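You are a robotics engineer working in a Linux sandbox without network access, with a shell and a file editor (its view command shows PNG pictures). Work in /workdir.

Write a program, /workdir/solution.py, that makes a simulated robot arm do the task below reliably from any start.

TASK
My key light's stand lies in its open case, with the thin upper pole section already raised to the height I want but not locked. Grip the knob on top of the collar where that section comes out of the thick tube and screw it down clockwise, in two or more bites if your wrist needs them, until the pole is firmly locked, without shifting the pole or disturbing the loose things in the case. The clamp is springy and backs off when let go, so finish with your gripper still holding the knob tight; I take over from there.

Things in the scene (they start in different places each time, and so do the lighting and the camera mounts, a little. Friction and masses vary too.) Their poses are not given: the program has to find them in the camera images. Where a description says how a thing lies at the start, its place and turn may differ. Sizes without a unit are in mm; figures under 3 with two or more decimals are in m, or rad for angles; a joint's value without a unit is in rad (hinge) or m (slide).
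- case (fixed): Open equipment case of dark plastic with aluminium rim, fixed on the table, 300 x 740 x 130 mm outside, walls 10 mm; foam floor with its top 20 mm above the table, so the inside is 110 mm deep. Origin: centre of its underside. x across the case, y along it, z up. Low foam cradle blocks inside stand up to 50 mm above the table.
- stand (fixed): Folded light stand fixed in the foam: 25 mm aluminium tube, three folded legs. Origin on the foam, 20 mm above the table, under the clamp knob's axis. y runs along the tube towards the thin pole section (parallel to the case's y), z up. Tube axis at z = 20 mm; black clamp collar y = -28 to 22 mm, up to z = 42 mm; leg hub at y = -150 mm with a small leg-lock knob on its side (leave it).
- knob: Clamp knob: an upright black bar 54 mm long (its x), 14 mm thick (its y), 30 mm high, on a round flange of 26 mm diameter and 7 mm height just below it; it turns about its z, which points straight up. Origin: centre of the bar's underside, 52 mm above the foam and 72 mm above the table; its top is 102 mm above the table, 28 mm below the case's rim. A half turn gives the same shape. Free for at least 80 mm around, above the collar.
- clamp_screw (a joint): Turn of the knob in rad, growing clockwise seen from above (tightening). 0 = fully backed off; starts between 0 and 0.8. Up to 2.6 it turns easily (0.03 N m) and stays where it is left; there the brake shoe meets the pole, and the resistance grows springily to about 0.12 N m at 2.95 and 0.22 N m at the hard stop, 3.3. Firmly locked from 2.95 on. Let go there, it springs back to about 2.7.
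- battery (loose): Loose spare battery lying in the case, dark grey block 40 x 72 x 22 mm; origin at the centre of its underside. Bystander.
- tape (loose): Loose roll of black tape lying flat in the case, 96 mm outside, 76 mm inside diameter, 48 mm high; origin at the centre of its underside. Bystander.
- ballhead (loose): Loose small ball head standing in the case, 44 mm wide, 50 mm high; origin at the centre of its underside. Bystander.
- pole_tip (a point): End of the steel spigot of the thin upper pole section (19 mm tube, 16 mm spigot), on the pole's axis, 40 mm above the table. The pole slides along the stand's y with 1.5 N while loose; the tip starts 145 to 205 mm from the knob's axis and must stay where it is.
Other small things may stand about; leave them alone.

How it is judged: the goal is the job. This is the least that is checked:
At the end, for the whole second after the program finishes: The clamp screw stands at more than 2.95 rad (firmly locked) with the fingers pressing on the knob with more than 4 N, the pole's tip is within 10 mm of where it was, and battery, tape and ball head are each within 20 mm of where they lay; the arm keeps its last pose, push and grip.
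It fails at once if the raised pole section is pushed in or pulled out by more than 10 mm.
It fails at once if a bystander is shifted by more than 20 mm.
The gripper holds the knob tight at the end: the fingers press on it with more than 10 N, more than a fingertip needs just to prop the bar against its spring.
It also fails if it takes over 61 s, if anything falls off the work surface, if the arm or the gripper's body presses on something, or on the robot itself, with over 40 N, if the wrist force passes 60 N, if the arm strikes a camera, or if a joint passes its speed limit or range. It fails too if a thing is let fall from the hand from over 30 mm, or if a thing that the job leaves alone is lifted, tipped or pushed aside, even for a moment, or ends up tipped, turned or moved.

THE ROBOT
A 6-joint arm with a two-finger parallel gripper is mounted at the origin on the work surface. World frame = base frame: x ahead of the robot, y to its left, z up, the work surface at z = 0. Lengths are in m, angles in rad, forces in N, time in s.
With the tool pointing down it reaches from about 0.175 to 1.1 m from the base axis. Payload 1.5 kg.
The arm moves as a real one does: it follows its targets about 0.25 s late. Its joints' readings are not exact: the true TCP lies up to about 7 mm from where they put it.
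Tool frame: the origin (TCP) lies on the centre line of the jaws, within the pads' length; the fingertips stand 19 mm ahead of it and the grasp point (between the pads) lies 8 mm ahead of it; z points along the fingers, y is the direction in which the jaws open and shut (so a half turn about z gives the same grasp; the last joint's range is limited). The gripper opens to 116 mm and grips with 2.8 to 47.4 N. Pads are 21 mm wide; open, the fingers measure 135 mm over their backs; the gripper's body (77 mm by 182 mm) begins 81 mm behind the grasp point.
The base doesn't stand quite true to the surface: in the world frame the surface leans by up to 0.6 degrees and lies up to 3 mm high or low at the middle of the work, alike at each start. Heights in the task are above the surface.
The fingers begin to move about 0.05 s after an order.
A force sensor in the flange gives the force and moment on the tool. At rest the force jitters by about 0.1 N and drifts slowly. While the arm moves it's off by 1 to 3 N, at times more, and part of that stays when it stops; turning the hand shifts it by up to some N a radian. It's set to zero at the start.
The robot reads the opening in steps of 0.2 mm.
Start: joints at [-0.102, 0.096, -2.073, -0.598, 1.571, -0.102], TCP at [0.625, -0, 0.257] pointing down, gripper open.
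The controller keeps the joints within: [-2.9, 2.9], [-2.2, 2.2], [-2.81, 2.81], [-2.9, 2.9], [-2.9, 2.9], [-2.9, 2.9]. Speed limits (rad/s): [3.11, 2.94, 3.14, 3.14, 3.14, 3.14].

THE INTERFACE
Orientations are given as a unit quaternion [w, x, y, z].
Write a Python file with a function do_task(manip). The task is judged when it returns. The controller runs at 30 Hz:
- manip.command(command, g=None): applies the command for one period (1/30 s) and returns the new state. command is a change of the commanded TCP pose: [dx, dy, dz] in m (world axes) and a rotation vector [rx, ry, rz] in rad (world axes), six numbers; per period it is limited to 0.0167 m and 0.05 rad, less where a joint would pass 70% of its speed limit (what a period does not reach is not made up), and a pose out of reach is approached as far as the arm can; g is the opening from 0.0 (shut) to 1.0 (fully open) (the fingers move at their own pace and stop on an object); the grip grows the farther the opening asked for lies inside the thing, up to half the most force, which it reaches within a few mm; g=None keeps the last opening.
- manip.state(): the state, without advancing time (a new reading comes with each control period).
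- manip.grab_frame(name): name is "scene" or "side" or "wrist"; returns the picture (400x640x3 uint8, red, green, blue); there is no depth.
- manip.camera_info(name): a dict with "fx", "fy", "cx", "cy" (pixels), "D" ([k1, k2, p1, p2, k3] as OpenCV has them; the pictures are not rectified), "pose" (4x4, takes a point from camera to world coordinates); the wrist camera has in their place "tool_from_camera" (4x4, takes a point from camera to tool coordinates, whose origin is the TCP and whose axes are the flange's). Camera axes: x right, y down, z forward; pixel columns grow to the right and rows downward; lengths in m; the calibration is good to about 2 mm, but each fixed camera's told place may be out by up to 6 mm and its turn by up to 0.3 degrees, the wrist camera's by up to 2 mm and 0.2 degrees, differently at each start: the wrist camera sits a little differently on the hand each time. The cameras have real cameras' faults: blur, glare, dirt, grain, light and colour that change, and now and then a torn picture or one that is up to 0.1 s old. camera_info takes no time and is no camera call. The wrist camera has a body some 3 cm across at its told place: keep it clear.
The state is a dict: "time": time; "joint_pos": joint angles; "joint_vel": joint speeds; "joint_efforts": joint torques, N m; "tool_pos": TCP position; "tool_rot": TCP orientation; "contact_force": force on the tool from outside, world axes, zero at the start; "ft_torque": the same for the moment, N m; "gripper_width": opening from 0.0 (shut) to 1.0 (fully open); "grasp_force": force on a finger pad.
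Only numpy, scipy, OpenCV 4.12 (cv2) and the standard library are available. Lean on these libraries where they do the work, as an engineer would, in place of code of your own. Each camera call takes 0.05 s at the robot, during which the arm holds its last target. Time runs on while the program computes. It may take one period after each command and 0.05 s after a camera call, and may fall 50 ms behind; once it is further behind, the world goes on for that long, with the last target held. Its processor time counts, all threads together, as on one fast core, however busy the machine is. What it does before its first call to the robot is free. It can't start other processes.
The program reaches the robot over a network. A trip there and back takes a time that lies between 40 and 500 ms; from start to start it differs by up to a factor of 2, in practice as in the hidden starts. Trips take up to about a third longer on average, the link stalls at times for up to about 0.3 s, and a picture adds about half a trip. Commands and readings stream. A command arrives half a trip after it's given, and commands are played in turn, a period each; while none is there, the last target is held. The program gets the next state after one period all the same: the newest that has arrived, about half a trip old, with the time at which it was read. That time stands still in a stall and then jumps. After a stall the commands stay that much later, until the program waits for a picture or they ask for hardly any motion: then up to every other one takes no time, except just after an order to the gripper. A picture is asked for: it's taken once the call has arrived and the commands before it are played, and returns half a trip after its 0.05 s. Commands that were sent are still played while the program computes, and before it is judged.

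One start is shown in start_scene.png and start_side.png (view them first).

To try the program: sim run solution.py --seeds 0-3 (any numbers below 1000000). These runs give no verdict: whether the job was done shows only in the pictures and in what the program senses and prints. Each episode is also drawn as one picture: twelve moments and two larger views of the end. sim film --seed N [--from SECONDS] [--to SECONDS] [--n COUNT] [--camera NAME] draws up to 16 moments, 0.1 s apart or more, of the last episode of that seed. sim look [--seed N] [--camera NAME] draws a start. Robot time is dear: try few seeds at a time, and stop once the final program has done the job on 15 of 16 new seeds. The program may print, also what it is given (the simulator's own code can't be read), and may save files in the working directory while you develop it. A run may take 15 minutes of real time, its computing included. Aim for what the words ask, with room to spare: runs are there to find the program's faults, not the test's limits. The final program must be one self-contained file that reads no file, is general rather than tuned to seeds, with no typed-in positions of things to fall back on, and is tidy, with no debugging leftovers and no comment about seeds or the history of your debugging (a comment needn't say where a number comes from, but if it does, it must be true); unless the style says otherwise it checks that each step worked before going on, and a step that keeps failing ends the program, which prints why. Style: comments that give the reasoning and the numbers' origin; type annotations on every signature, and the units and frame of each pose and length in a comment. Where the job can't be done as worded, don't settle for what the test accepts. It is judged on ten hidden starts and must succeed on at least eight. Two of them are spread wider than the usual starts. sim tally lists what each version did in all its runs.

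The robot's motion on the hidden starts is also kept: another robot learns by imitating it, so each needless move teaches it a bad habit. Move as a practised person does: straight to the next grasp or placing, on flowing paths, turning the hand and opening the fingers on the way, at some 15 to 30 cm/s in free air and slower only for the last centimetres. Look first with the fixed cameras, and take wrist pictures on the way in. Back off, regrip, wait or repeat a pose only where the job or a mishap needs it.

```bash
cd /workdir; ls -la; sim --help; nproc; python3 -V
```

View /workdir/start_scene.png

View /workdir/start_side.png

```text
total 548
drwxr-xr-x  3 agent agent   4096 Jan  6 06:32 .
drwxr-xr-x 23 root  root    4096 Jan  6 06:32 ..
drwxr-xr-x  2 agent agent   4096 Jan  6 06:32 pics
-rw-r--r--  1 agent agent 328015 Jan  1  1970 start_scene.png
-rw-r--r--  1 agent agent 214008 Jan  1  1970 start_side.png
usage: sim [-h] {run,look,film,tally} ...

positional arguments:
  {run,look,film,tally}

options:
  -h, --help            show this help message and exit
4
Python 3.13.15
```

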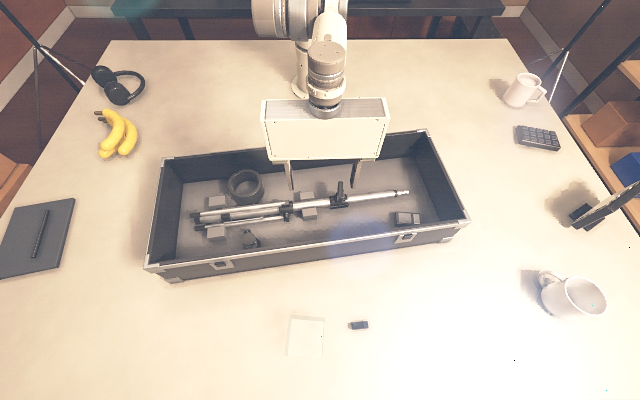

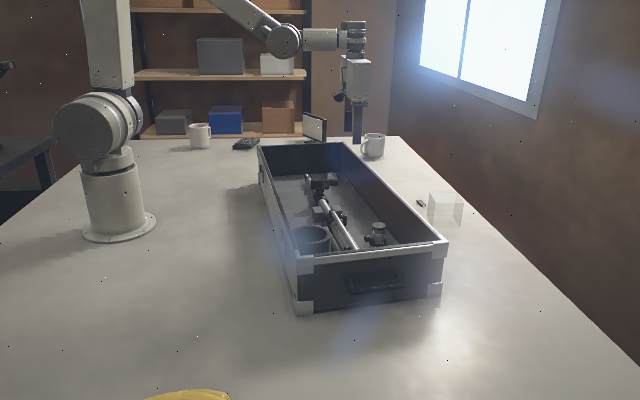

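```bash
cd /workdir; for c in run look film tally; do sim $c --help; done; ls pics; python3 -c "import cv2,scipy,numpy;print(cv2.__version__,scipy.__version__,numpy.__version__)"; pip list 2>/dev/null
```

```bash
cd /workdir; sim look --seed 1; sim look --seed 1 --camera wrist; ls pics
```

```text
usage: sim run [-h] [--seeds SEEDS] [--film] program

positional arguments:
  program

options:
  -h, --help     show this help message and exit
  --seeds SEEDS
  --film
usage: sim look [-h] [--seed SEED] [--camera CAMERA]

options:
  -h, --help       show this help message and exit
  --seed SEED
  --camera CAMERA
usage: sim film [-h] [--seed SEED] [--from START] [--to STOP] [--n N]
                [--camera CAMERA]

options:
  -h, --help       show this help message and exit
  --seed SEED
  --from START
  --to STOP
  --n N
  --camera CAMERA
usage: sim tally [-h] [program]

positional arguments:
  program

options:
  -h, --help  show this help message and exit
4.12.0 1.16.1 2.3.5
```

```text
picture: /workdir/pics/look_1.png
picture: /workdir/pics/look_2.png
look_1.png
look_2.png
```

View /workdir/pics/look_1.png

View /workdir/pics/look_2.png

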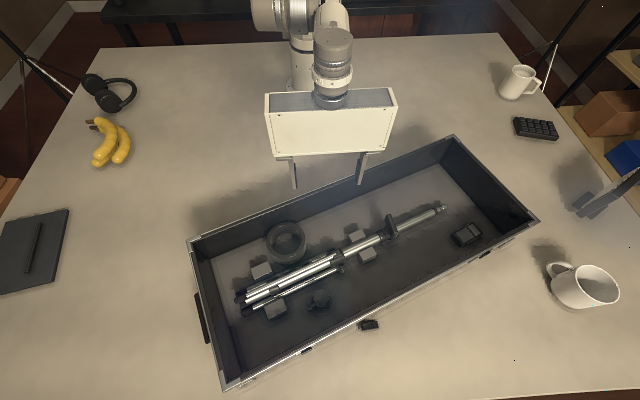

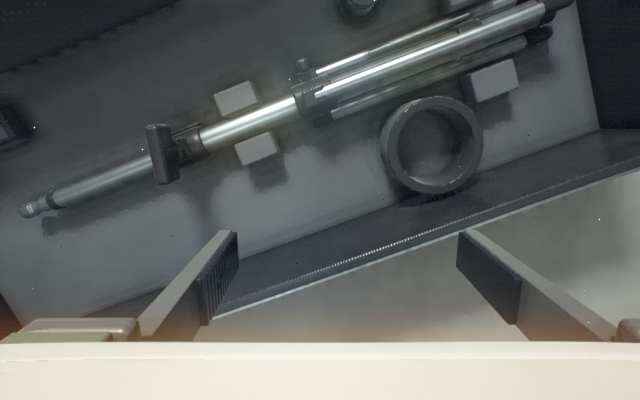

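```bash
cd /workdir; mkdir -p data; cat > probe.py <<'E'
import pickle, time, numpy as np, os
def do_task(manip):
    d={'state':manip.state()}
    for n in ('scene','side','wrist'):
        d[n+'_info']=manip.camera_info(n); d[n]=manip.grab_frame(n); print(n, manip.state()['time'])
    for i in range(5): s=manip.command([0]*6); print(s['time'])
    k=int(time.time()*1000)
    pickle.dump(d,open(f'/workdir/data/start_{k}_{os.getpid()}.pkl','wb'))
    np.set_printoptions(precision=4,suppress=True)
    print(k,{a:b for a,b in d.items() if a.endswith('info') or a=='state'})
E
time sim run probe.py --seeds 0-1; ls data pics
```

```text
seed 0: ran (2.79 s)
  peaks (forces smoothed over 0.04 s; joint_speed as a share of its limit): {'wrist_N': 0.01, 'joint_speed': 0.0}
  printed:
    scene 0.2667
    side 0.6667
    wrist 1.1
    1.125
    1.1583
    1.1917
    1.2333
    1.2667
    1799217173874 {'state': {'time': 0.0, 'joint_pos': array([-0.1025,  0.096 , -2.0738, -0.5975,  1.5708, -0.1025]), 'joint_vel': array([ 0.0006, -0.0001, -0.0012, -0.0003, -0.0007,  0.0001]), 'joint_efforts': array([ -0.1079, -20.2452,  16.4989,  -2.3867,  -0.0087,   0.0042]), 'tool_pos': array([0.6246, 0.    , 0.2567]), 'tool_rot': array([-0.0001,  1.    ,  0.    , -0.0008]), 'contact_force': array([0., 0., 0.]), 'ft_torque': array([-0.0001, -0.0009,  0.0005]), 'grasp_force': 0.0, 'gripper_width': 1.0006033442509914}, 'scene_info': {'fx': 273.99999999999994, 'fy': 273.99999999999994, 'cx': 319.5, 'cy': 199.5, 'D': array([-0.0076,  0.0103,  0.    ,  0.    ,  0.    ]), 'pose': array([[-0.0056,  0.8691, -0.4945,  0.9357],
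           [ 0.9999,  0.0096,  0.0056, -0.0174],
           [ 0.0097, -0.4945, -0.8691,  0.7285],
           [ 0.    ,  0.    ,  0.    ,  1.    ]])}, 'side_info': {'fx': 428.95, 'fy': 428.95, 'cx': 320.86, 'cy': 199.125, 'D': array([0., 0., 0., 0., 0.]), 'pose': array([[ 0.9892, -0.0539,  0.1365,  0.4147],
           [-0.1468, -0.3831,  0.912 , -1.1011],
           [ 0.0031, -0.9222, -0.3868,  0.5302],
           [ 0.    ,  0.    ,  0.    ,  1.    ]])}, 'wrist_info': {'fx': 359.67777777777775, 'fy': 360.9666666666667, 'cx': 319.5, 'cy': 199.5, 'D': array([-0.0603,  0.06  ,  0.    ,  0.    ,  0.    ]), 'tool_from_camera': array([[ 0.0005, -0.9736, -0.2281,  0.067 ],
           [ 1.    ,  0.0002,  0.0013, -0.0144],
           [-0.0012, -0.2281,  0.9736, -0.16  ],
           [ 0.    ,  0.    ,  0.    ,  1.    ]])}}
seed 1: ran (2.38 s)
  peaks (forces smoothed over 0.04 s; joint_speed as a share of its limit): {'wrist_N': 0.01, 'joint_speed': 0.0}
  printed:
    scene 0.1917
    side 0.475
    wrist 0.7417
    0.775
    0.8333
    0.8667
    0.8917
    0.925
    1799217173214 {'state': {'time': 0.0, 'joint_pos': array([-0.1025,  0.096 , -2.0738, -0.5975,  1.5708, -0.1025]), 'joint_vel': array([-0.0001,  0.0003, -0.0011,  0.0001,  0.0012,  0.001 ]), 'joint_efforts': array([ -0.1056, -20.2592,  16.5042,  -2.3852,   0.0031,   0.0099]), 'tool_pos': array([0.6246, 0.    , 0.2567]), 'tool_rot': array([-0.0001,  1.    ,  0.    , -0.0008]), 'contact_force': array([0., 0., 0.]), 'ft_torque': array([0.0099, 0.0066, 0.0037]), 'grasp_force': 0.0, 'gripper_width': 1.0006033442509914}, 'scene_info': {'fx': 273.99999999999994, 'fy': 273.99999999999994, 'cx': 319.5, 'cy': 199.5, 'D': array([-0.0076,  0.0103,  0.    ,  0.    ,  0.    ]), 'pose': array([[ 0.0775,  0.8537, -0.5149,  0.9383],
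           [ 0.9969, -0.0611,  0.0488, -0.0386],
           [ 0.0102, -0.5171, -0.8558,  0.69  ],
           [ 0.    ,  0.    ,  0.    ,  1.    ]])}, 'side_info': {'fx': 428.95, 'fy': 428.95, 'cx': 320.86, 'cy': 199.125, 'D': array([0., 0., 0., 0., 0.]), 'pose': array([[ 0.9866, -0.0923,  0.1344,  0.4143],
           [-0.16  , -0.3905,  0.9066, -1.0868],
           [-0.0312, -0.916 , -0.4   ,  0.5447],
           [ 0.    ,  0.    ,  0.    ,  1.    ]])}, 'wrist_info': {'fx': 359.67777777777775, 'fy': 360.9666666666667, 'cx': 319.5, 'cy': 199.5, 'D': array([-0.0603,  0.06  ,  0.    ,  0.    ,  0.    ]), 'tool_from_camera': array([[ 0.0005, -0.9736, -0.2281,  0.067 ],
           [ 1.    ,  0.0002,  0.0013, -0.0144],
           [-0.0012, -0.2281,  0.9736, -0.16  ],
           [ 0.    ,  0.    ,  0.    ,  1.    ]])}}
seed 0 drawn, picture: /workdir/pics/film_2_0.png
seed 1 drawn, picture: /workdir/pics/film_2_1.png
2 run
data:
start_1799217173214_1035.pkl
start_1799217173874_1033.pkl

pics:
film_2_0.png
film_2_1.png
look_1.png
look_2.png

real	0m4.704s
user	0m0.033s
sys	0m0.000s
```

```bash
cd /workdir; mkdir -p looks; for s in $(seq 2 13); do for c in scene wrist side; do p=$(sim look --seed $s --camera $c | awk '{print $2}'); mv $p looks/${c}_$s.png; done; done
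python3 -c "
import cv2,numpy as np
for c in ('scene','wrist','side'):
    im=[cv2.imread(f'looks/{c}_{s}.png') for s in range(2,14)]
    cv2.imwrite(f'm_{c}.png',np.vstack([np.hstack(im[i*3:i*3+3]) for i in range(4)]))
"
```

View /workdir/m_scene.png

View /workdir/m_wrist.png

View /workdir/m_side.png

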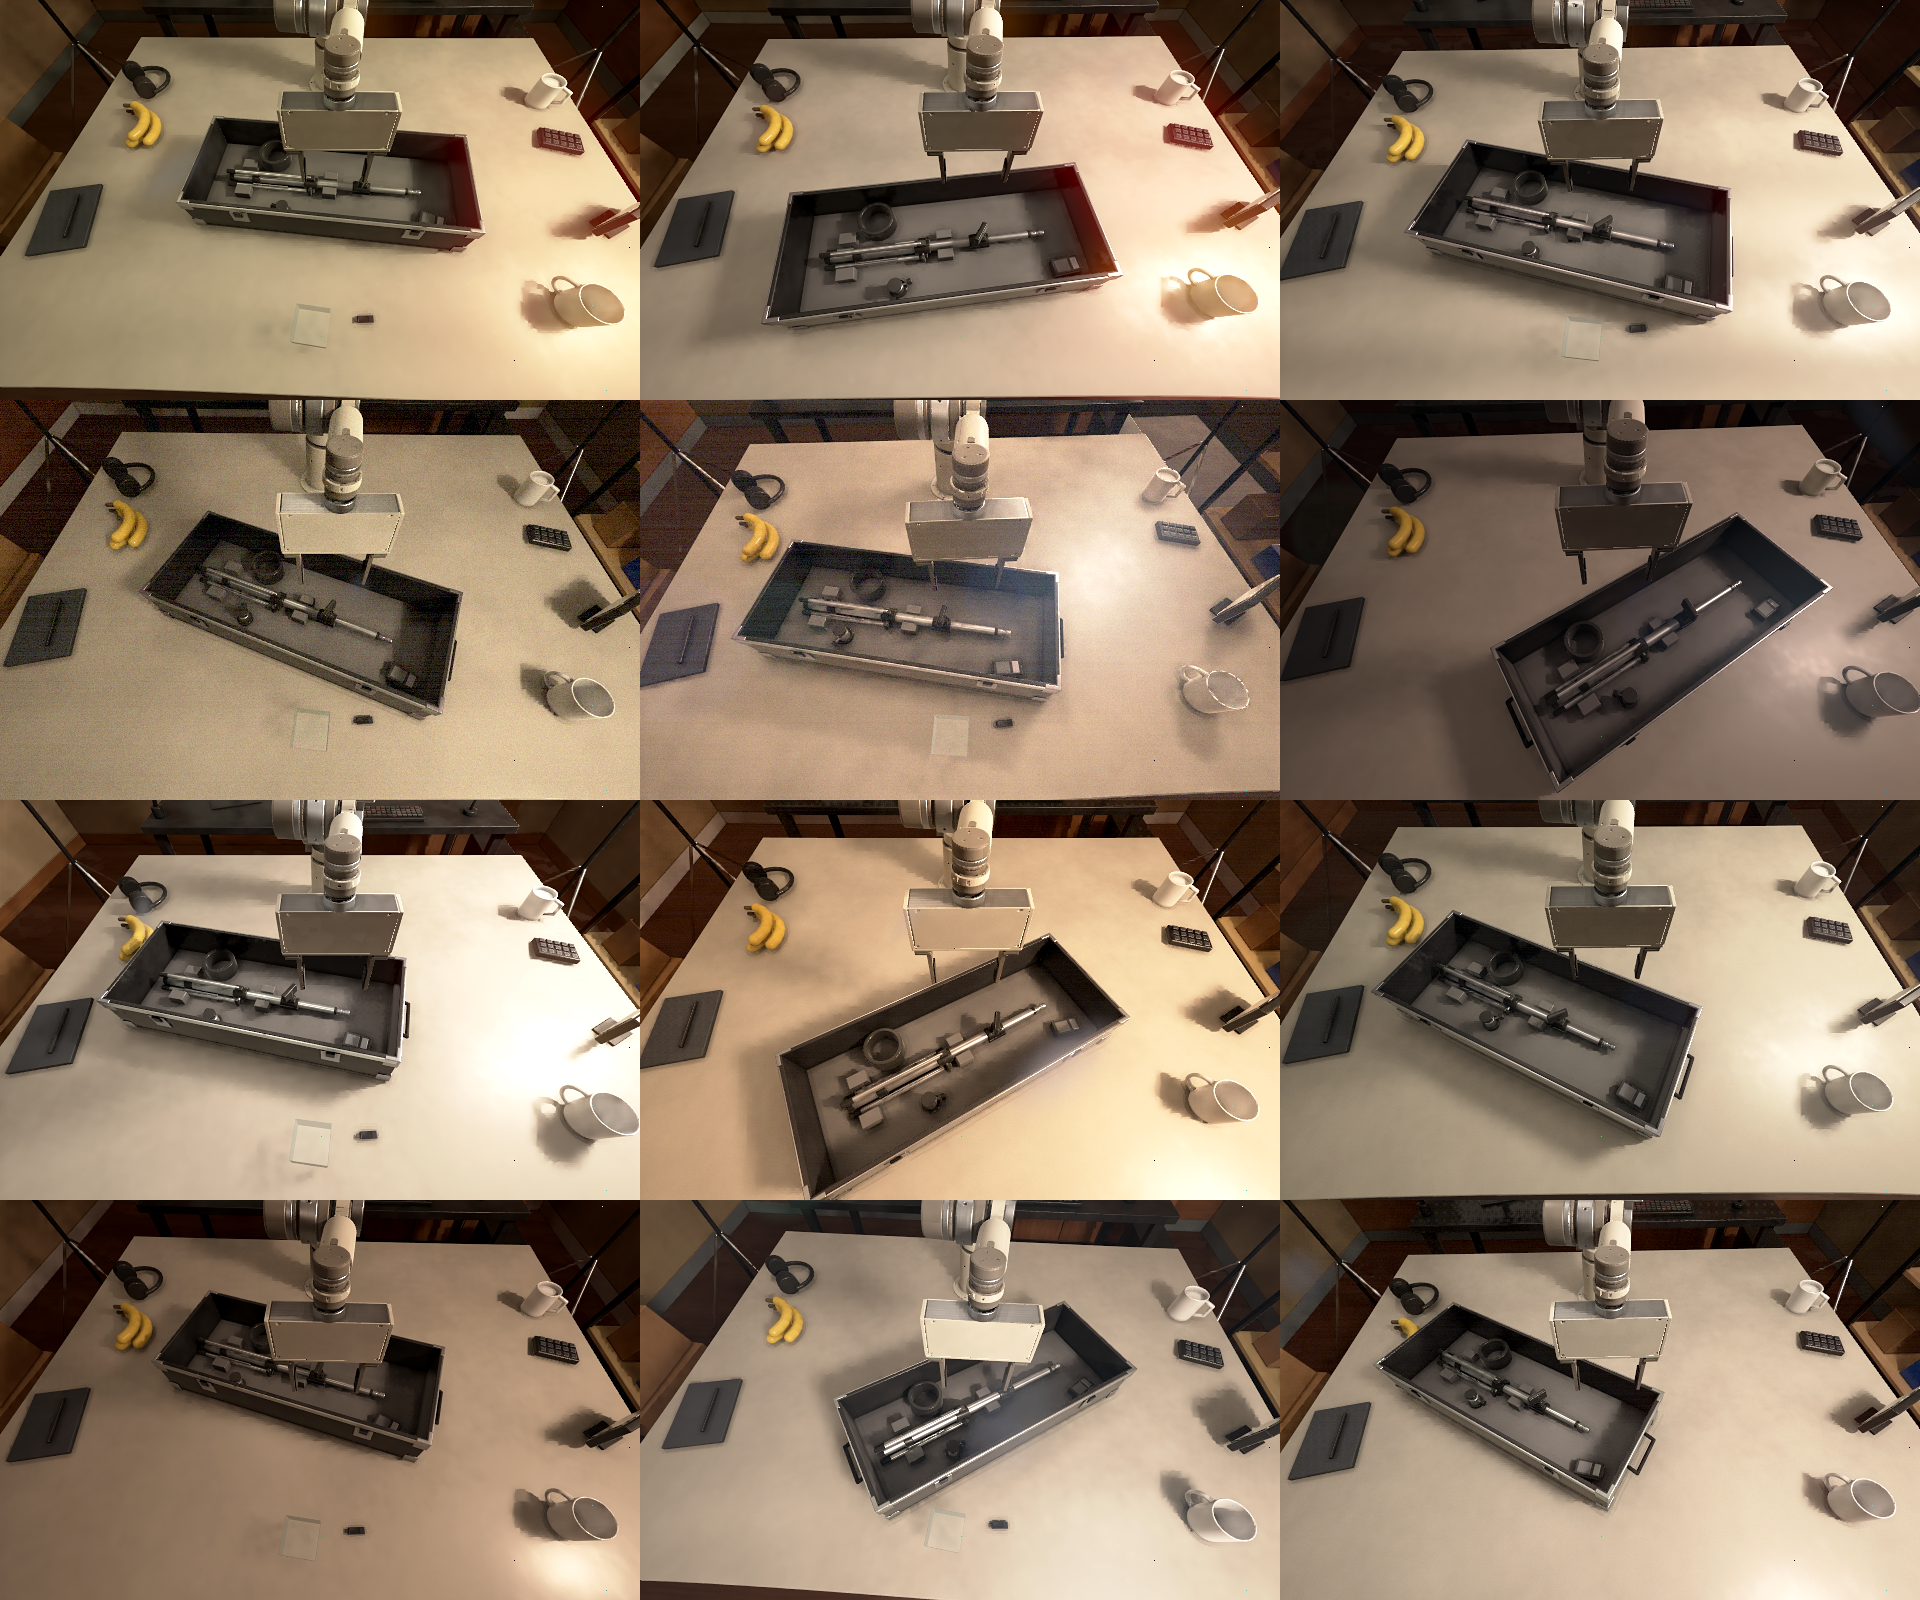

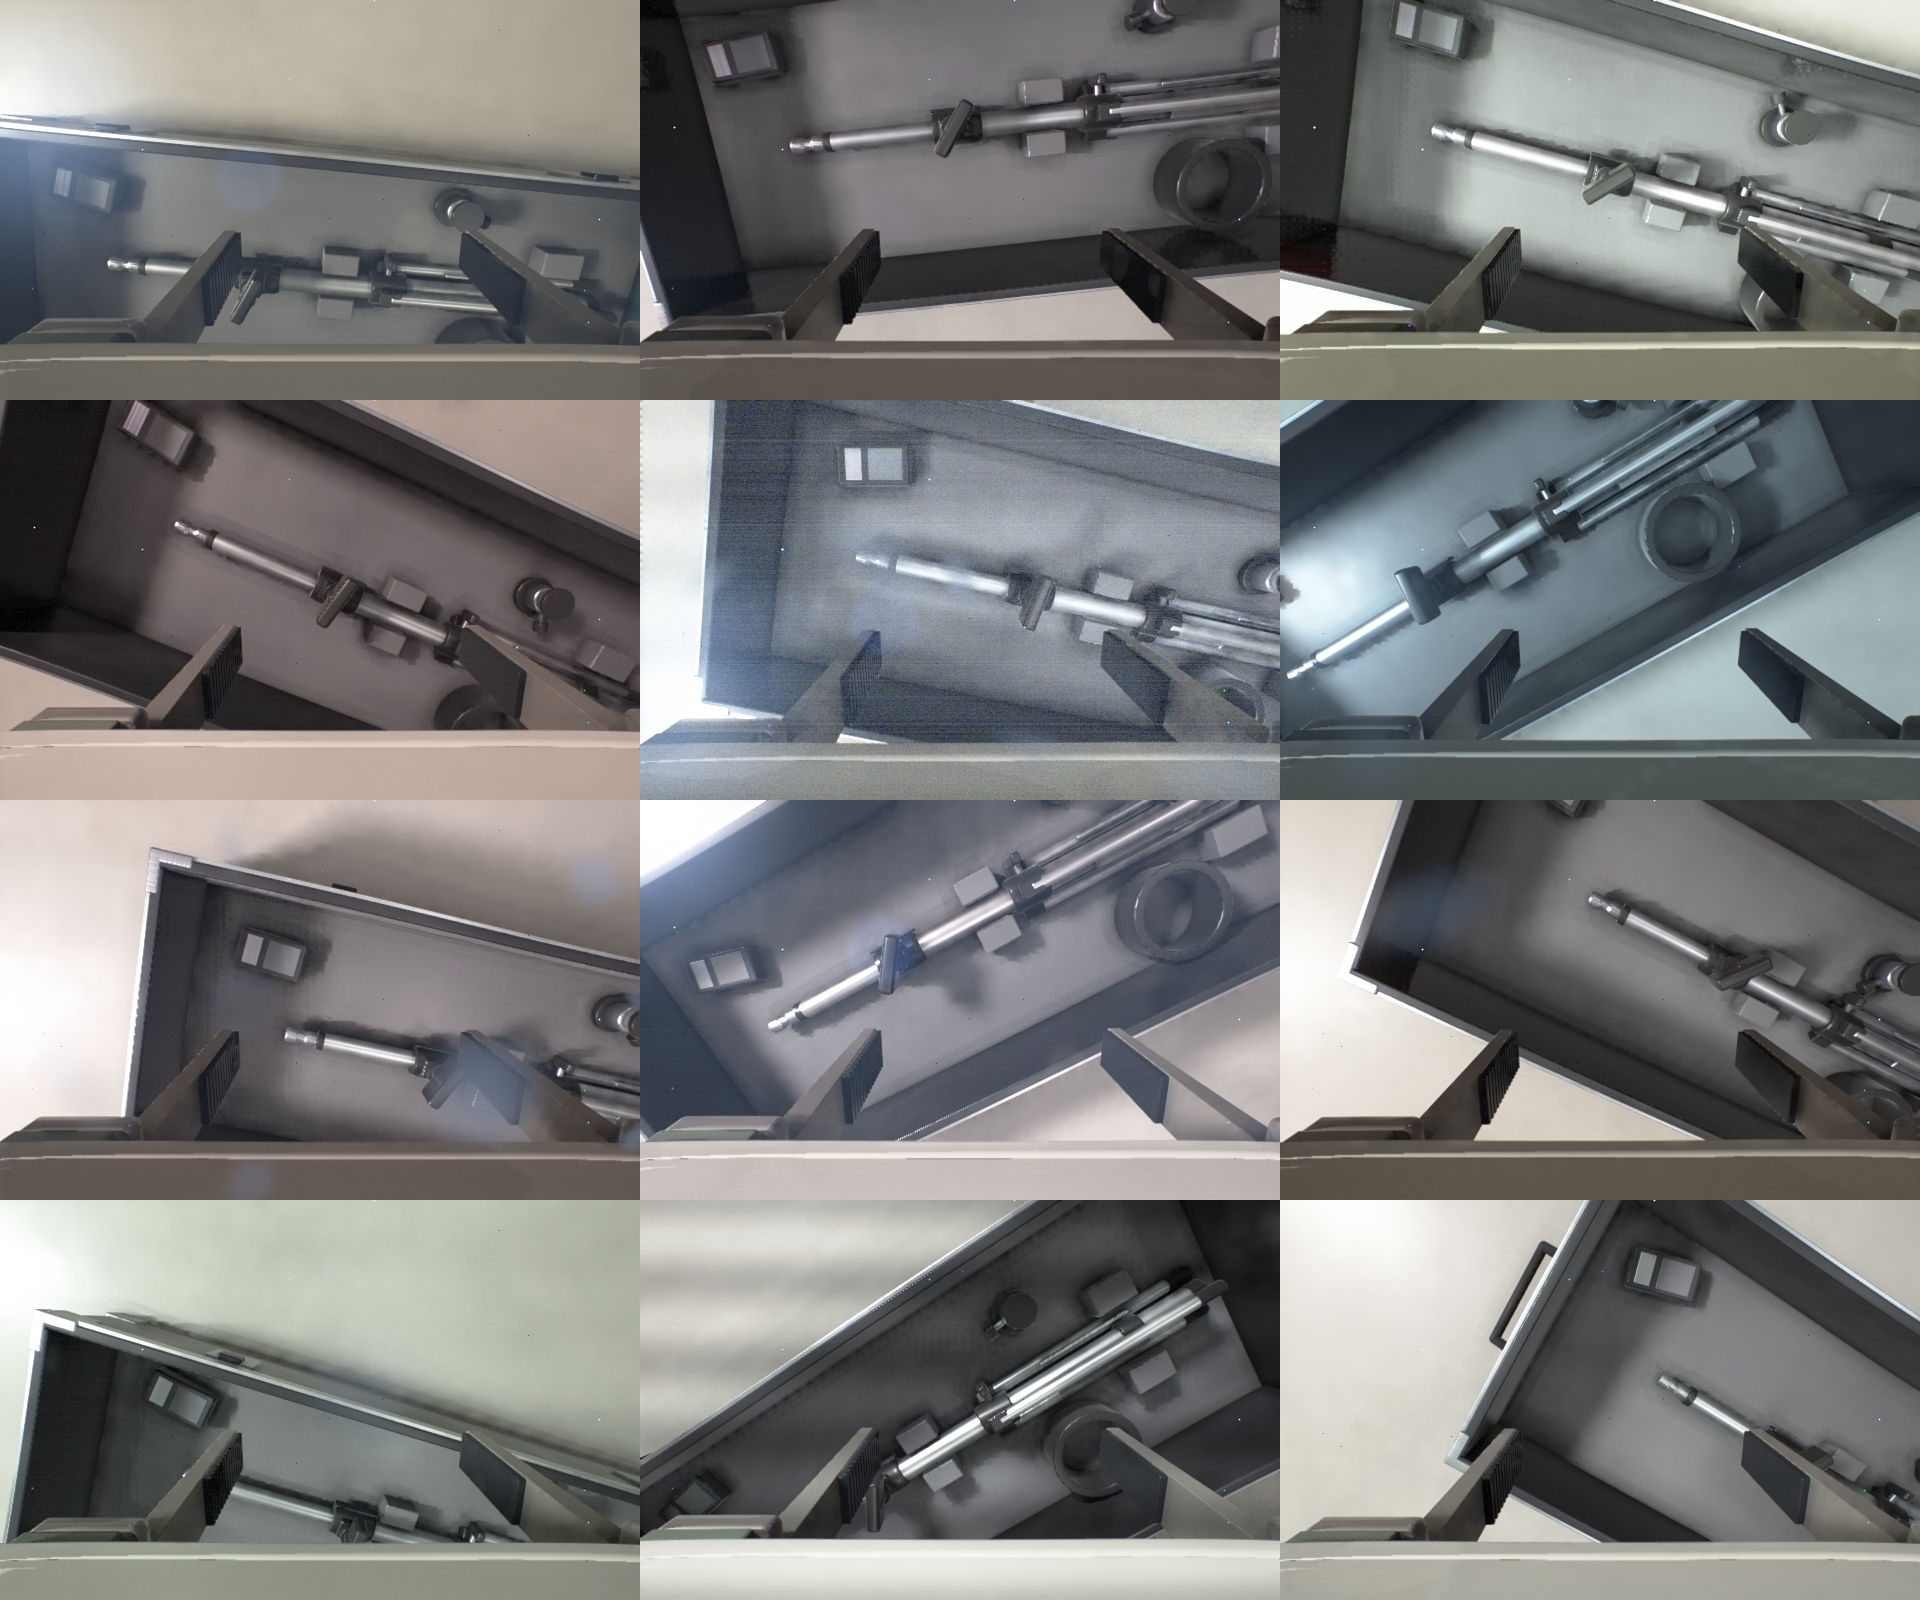

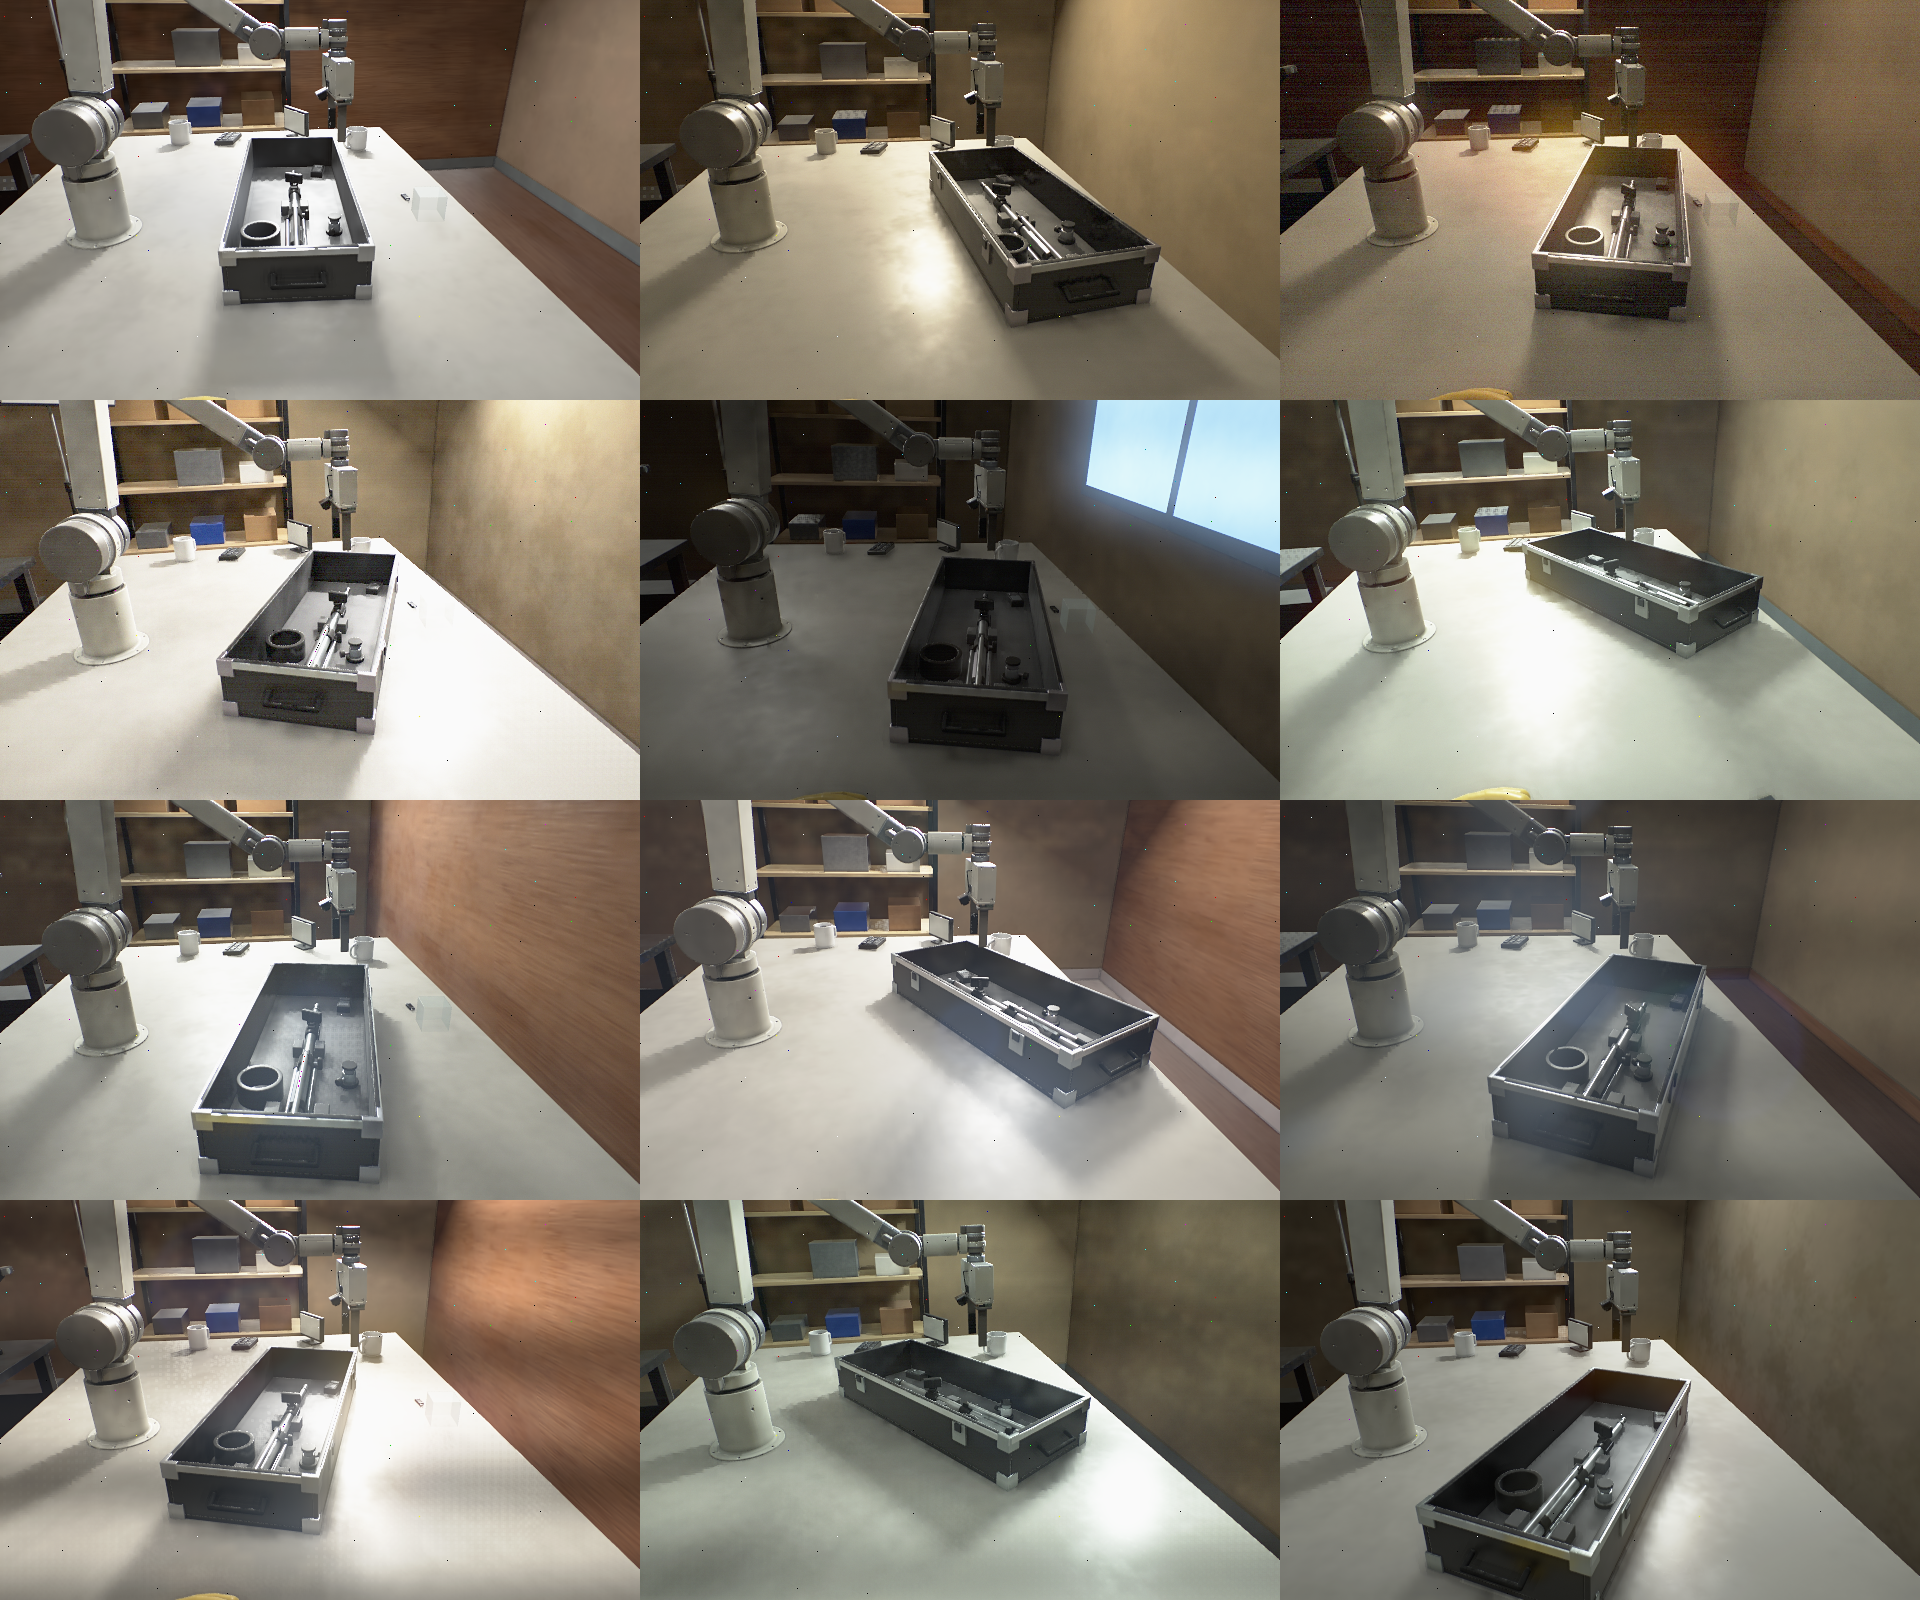

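```bash
cd /workdir; cat > probe.py <<'E'
import pickle, time, numpy as np, os
def do_task(manip):
    d={'state':manip.state()}
    for n in ('scene','side','wrist'):
        d[n+'_info']=manip.camera_info(n); d[n]=manip.grab_frame(n)
    k=f'{int(time.time()*1000)}_{os.getpid()}'
    pickle.dump(d,open(f'/workdir/data/start_{k}.pkl','wb'))
    print('FILE',k, manip.state()['time'])
E
mv data/start_1799217173874_1033.pkl data/s0.pkl; mv data/start_1799217173214_1035.pkl data/s1.pkl
sim run probe.py --seeds 2-13 > log.txt; python3 - <<'E'
import re,os
t=open('log.txt').read()
for s,k,tt in re.findall(r'seed (\d+): ran.*?FILE (\S+) (\S+)',t,re.S):
    os.rename(f'data/start_{k}.pkl',f'data/s{s}.pkl'); print(s,tt)
E
```

```text
2 0.8833
3 0.8917
4 0.7167
5 0.9417
6 0.75
7 0.9083
8 0.8417
9 1.0333
10 0.9083
11 1.1667
12 1.1
13 1.25
```

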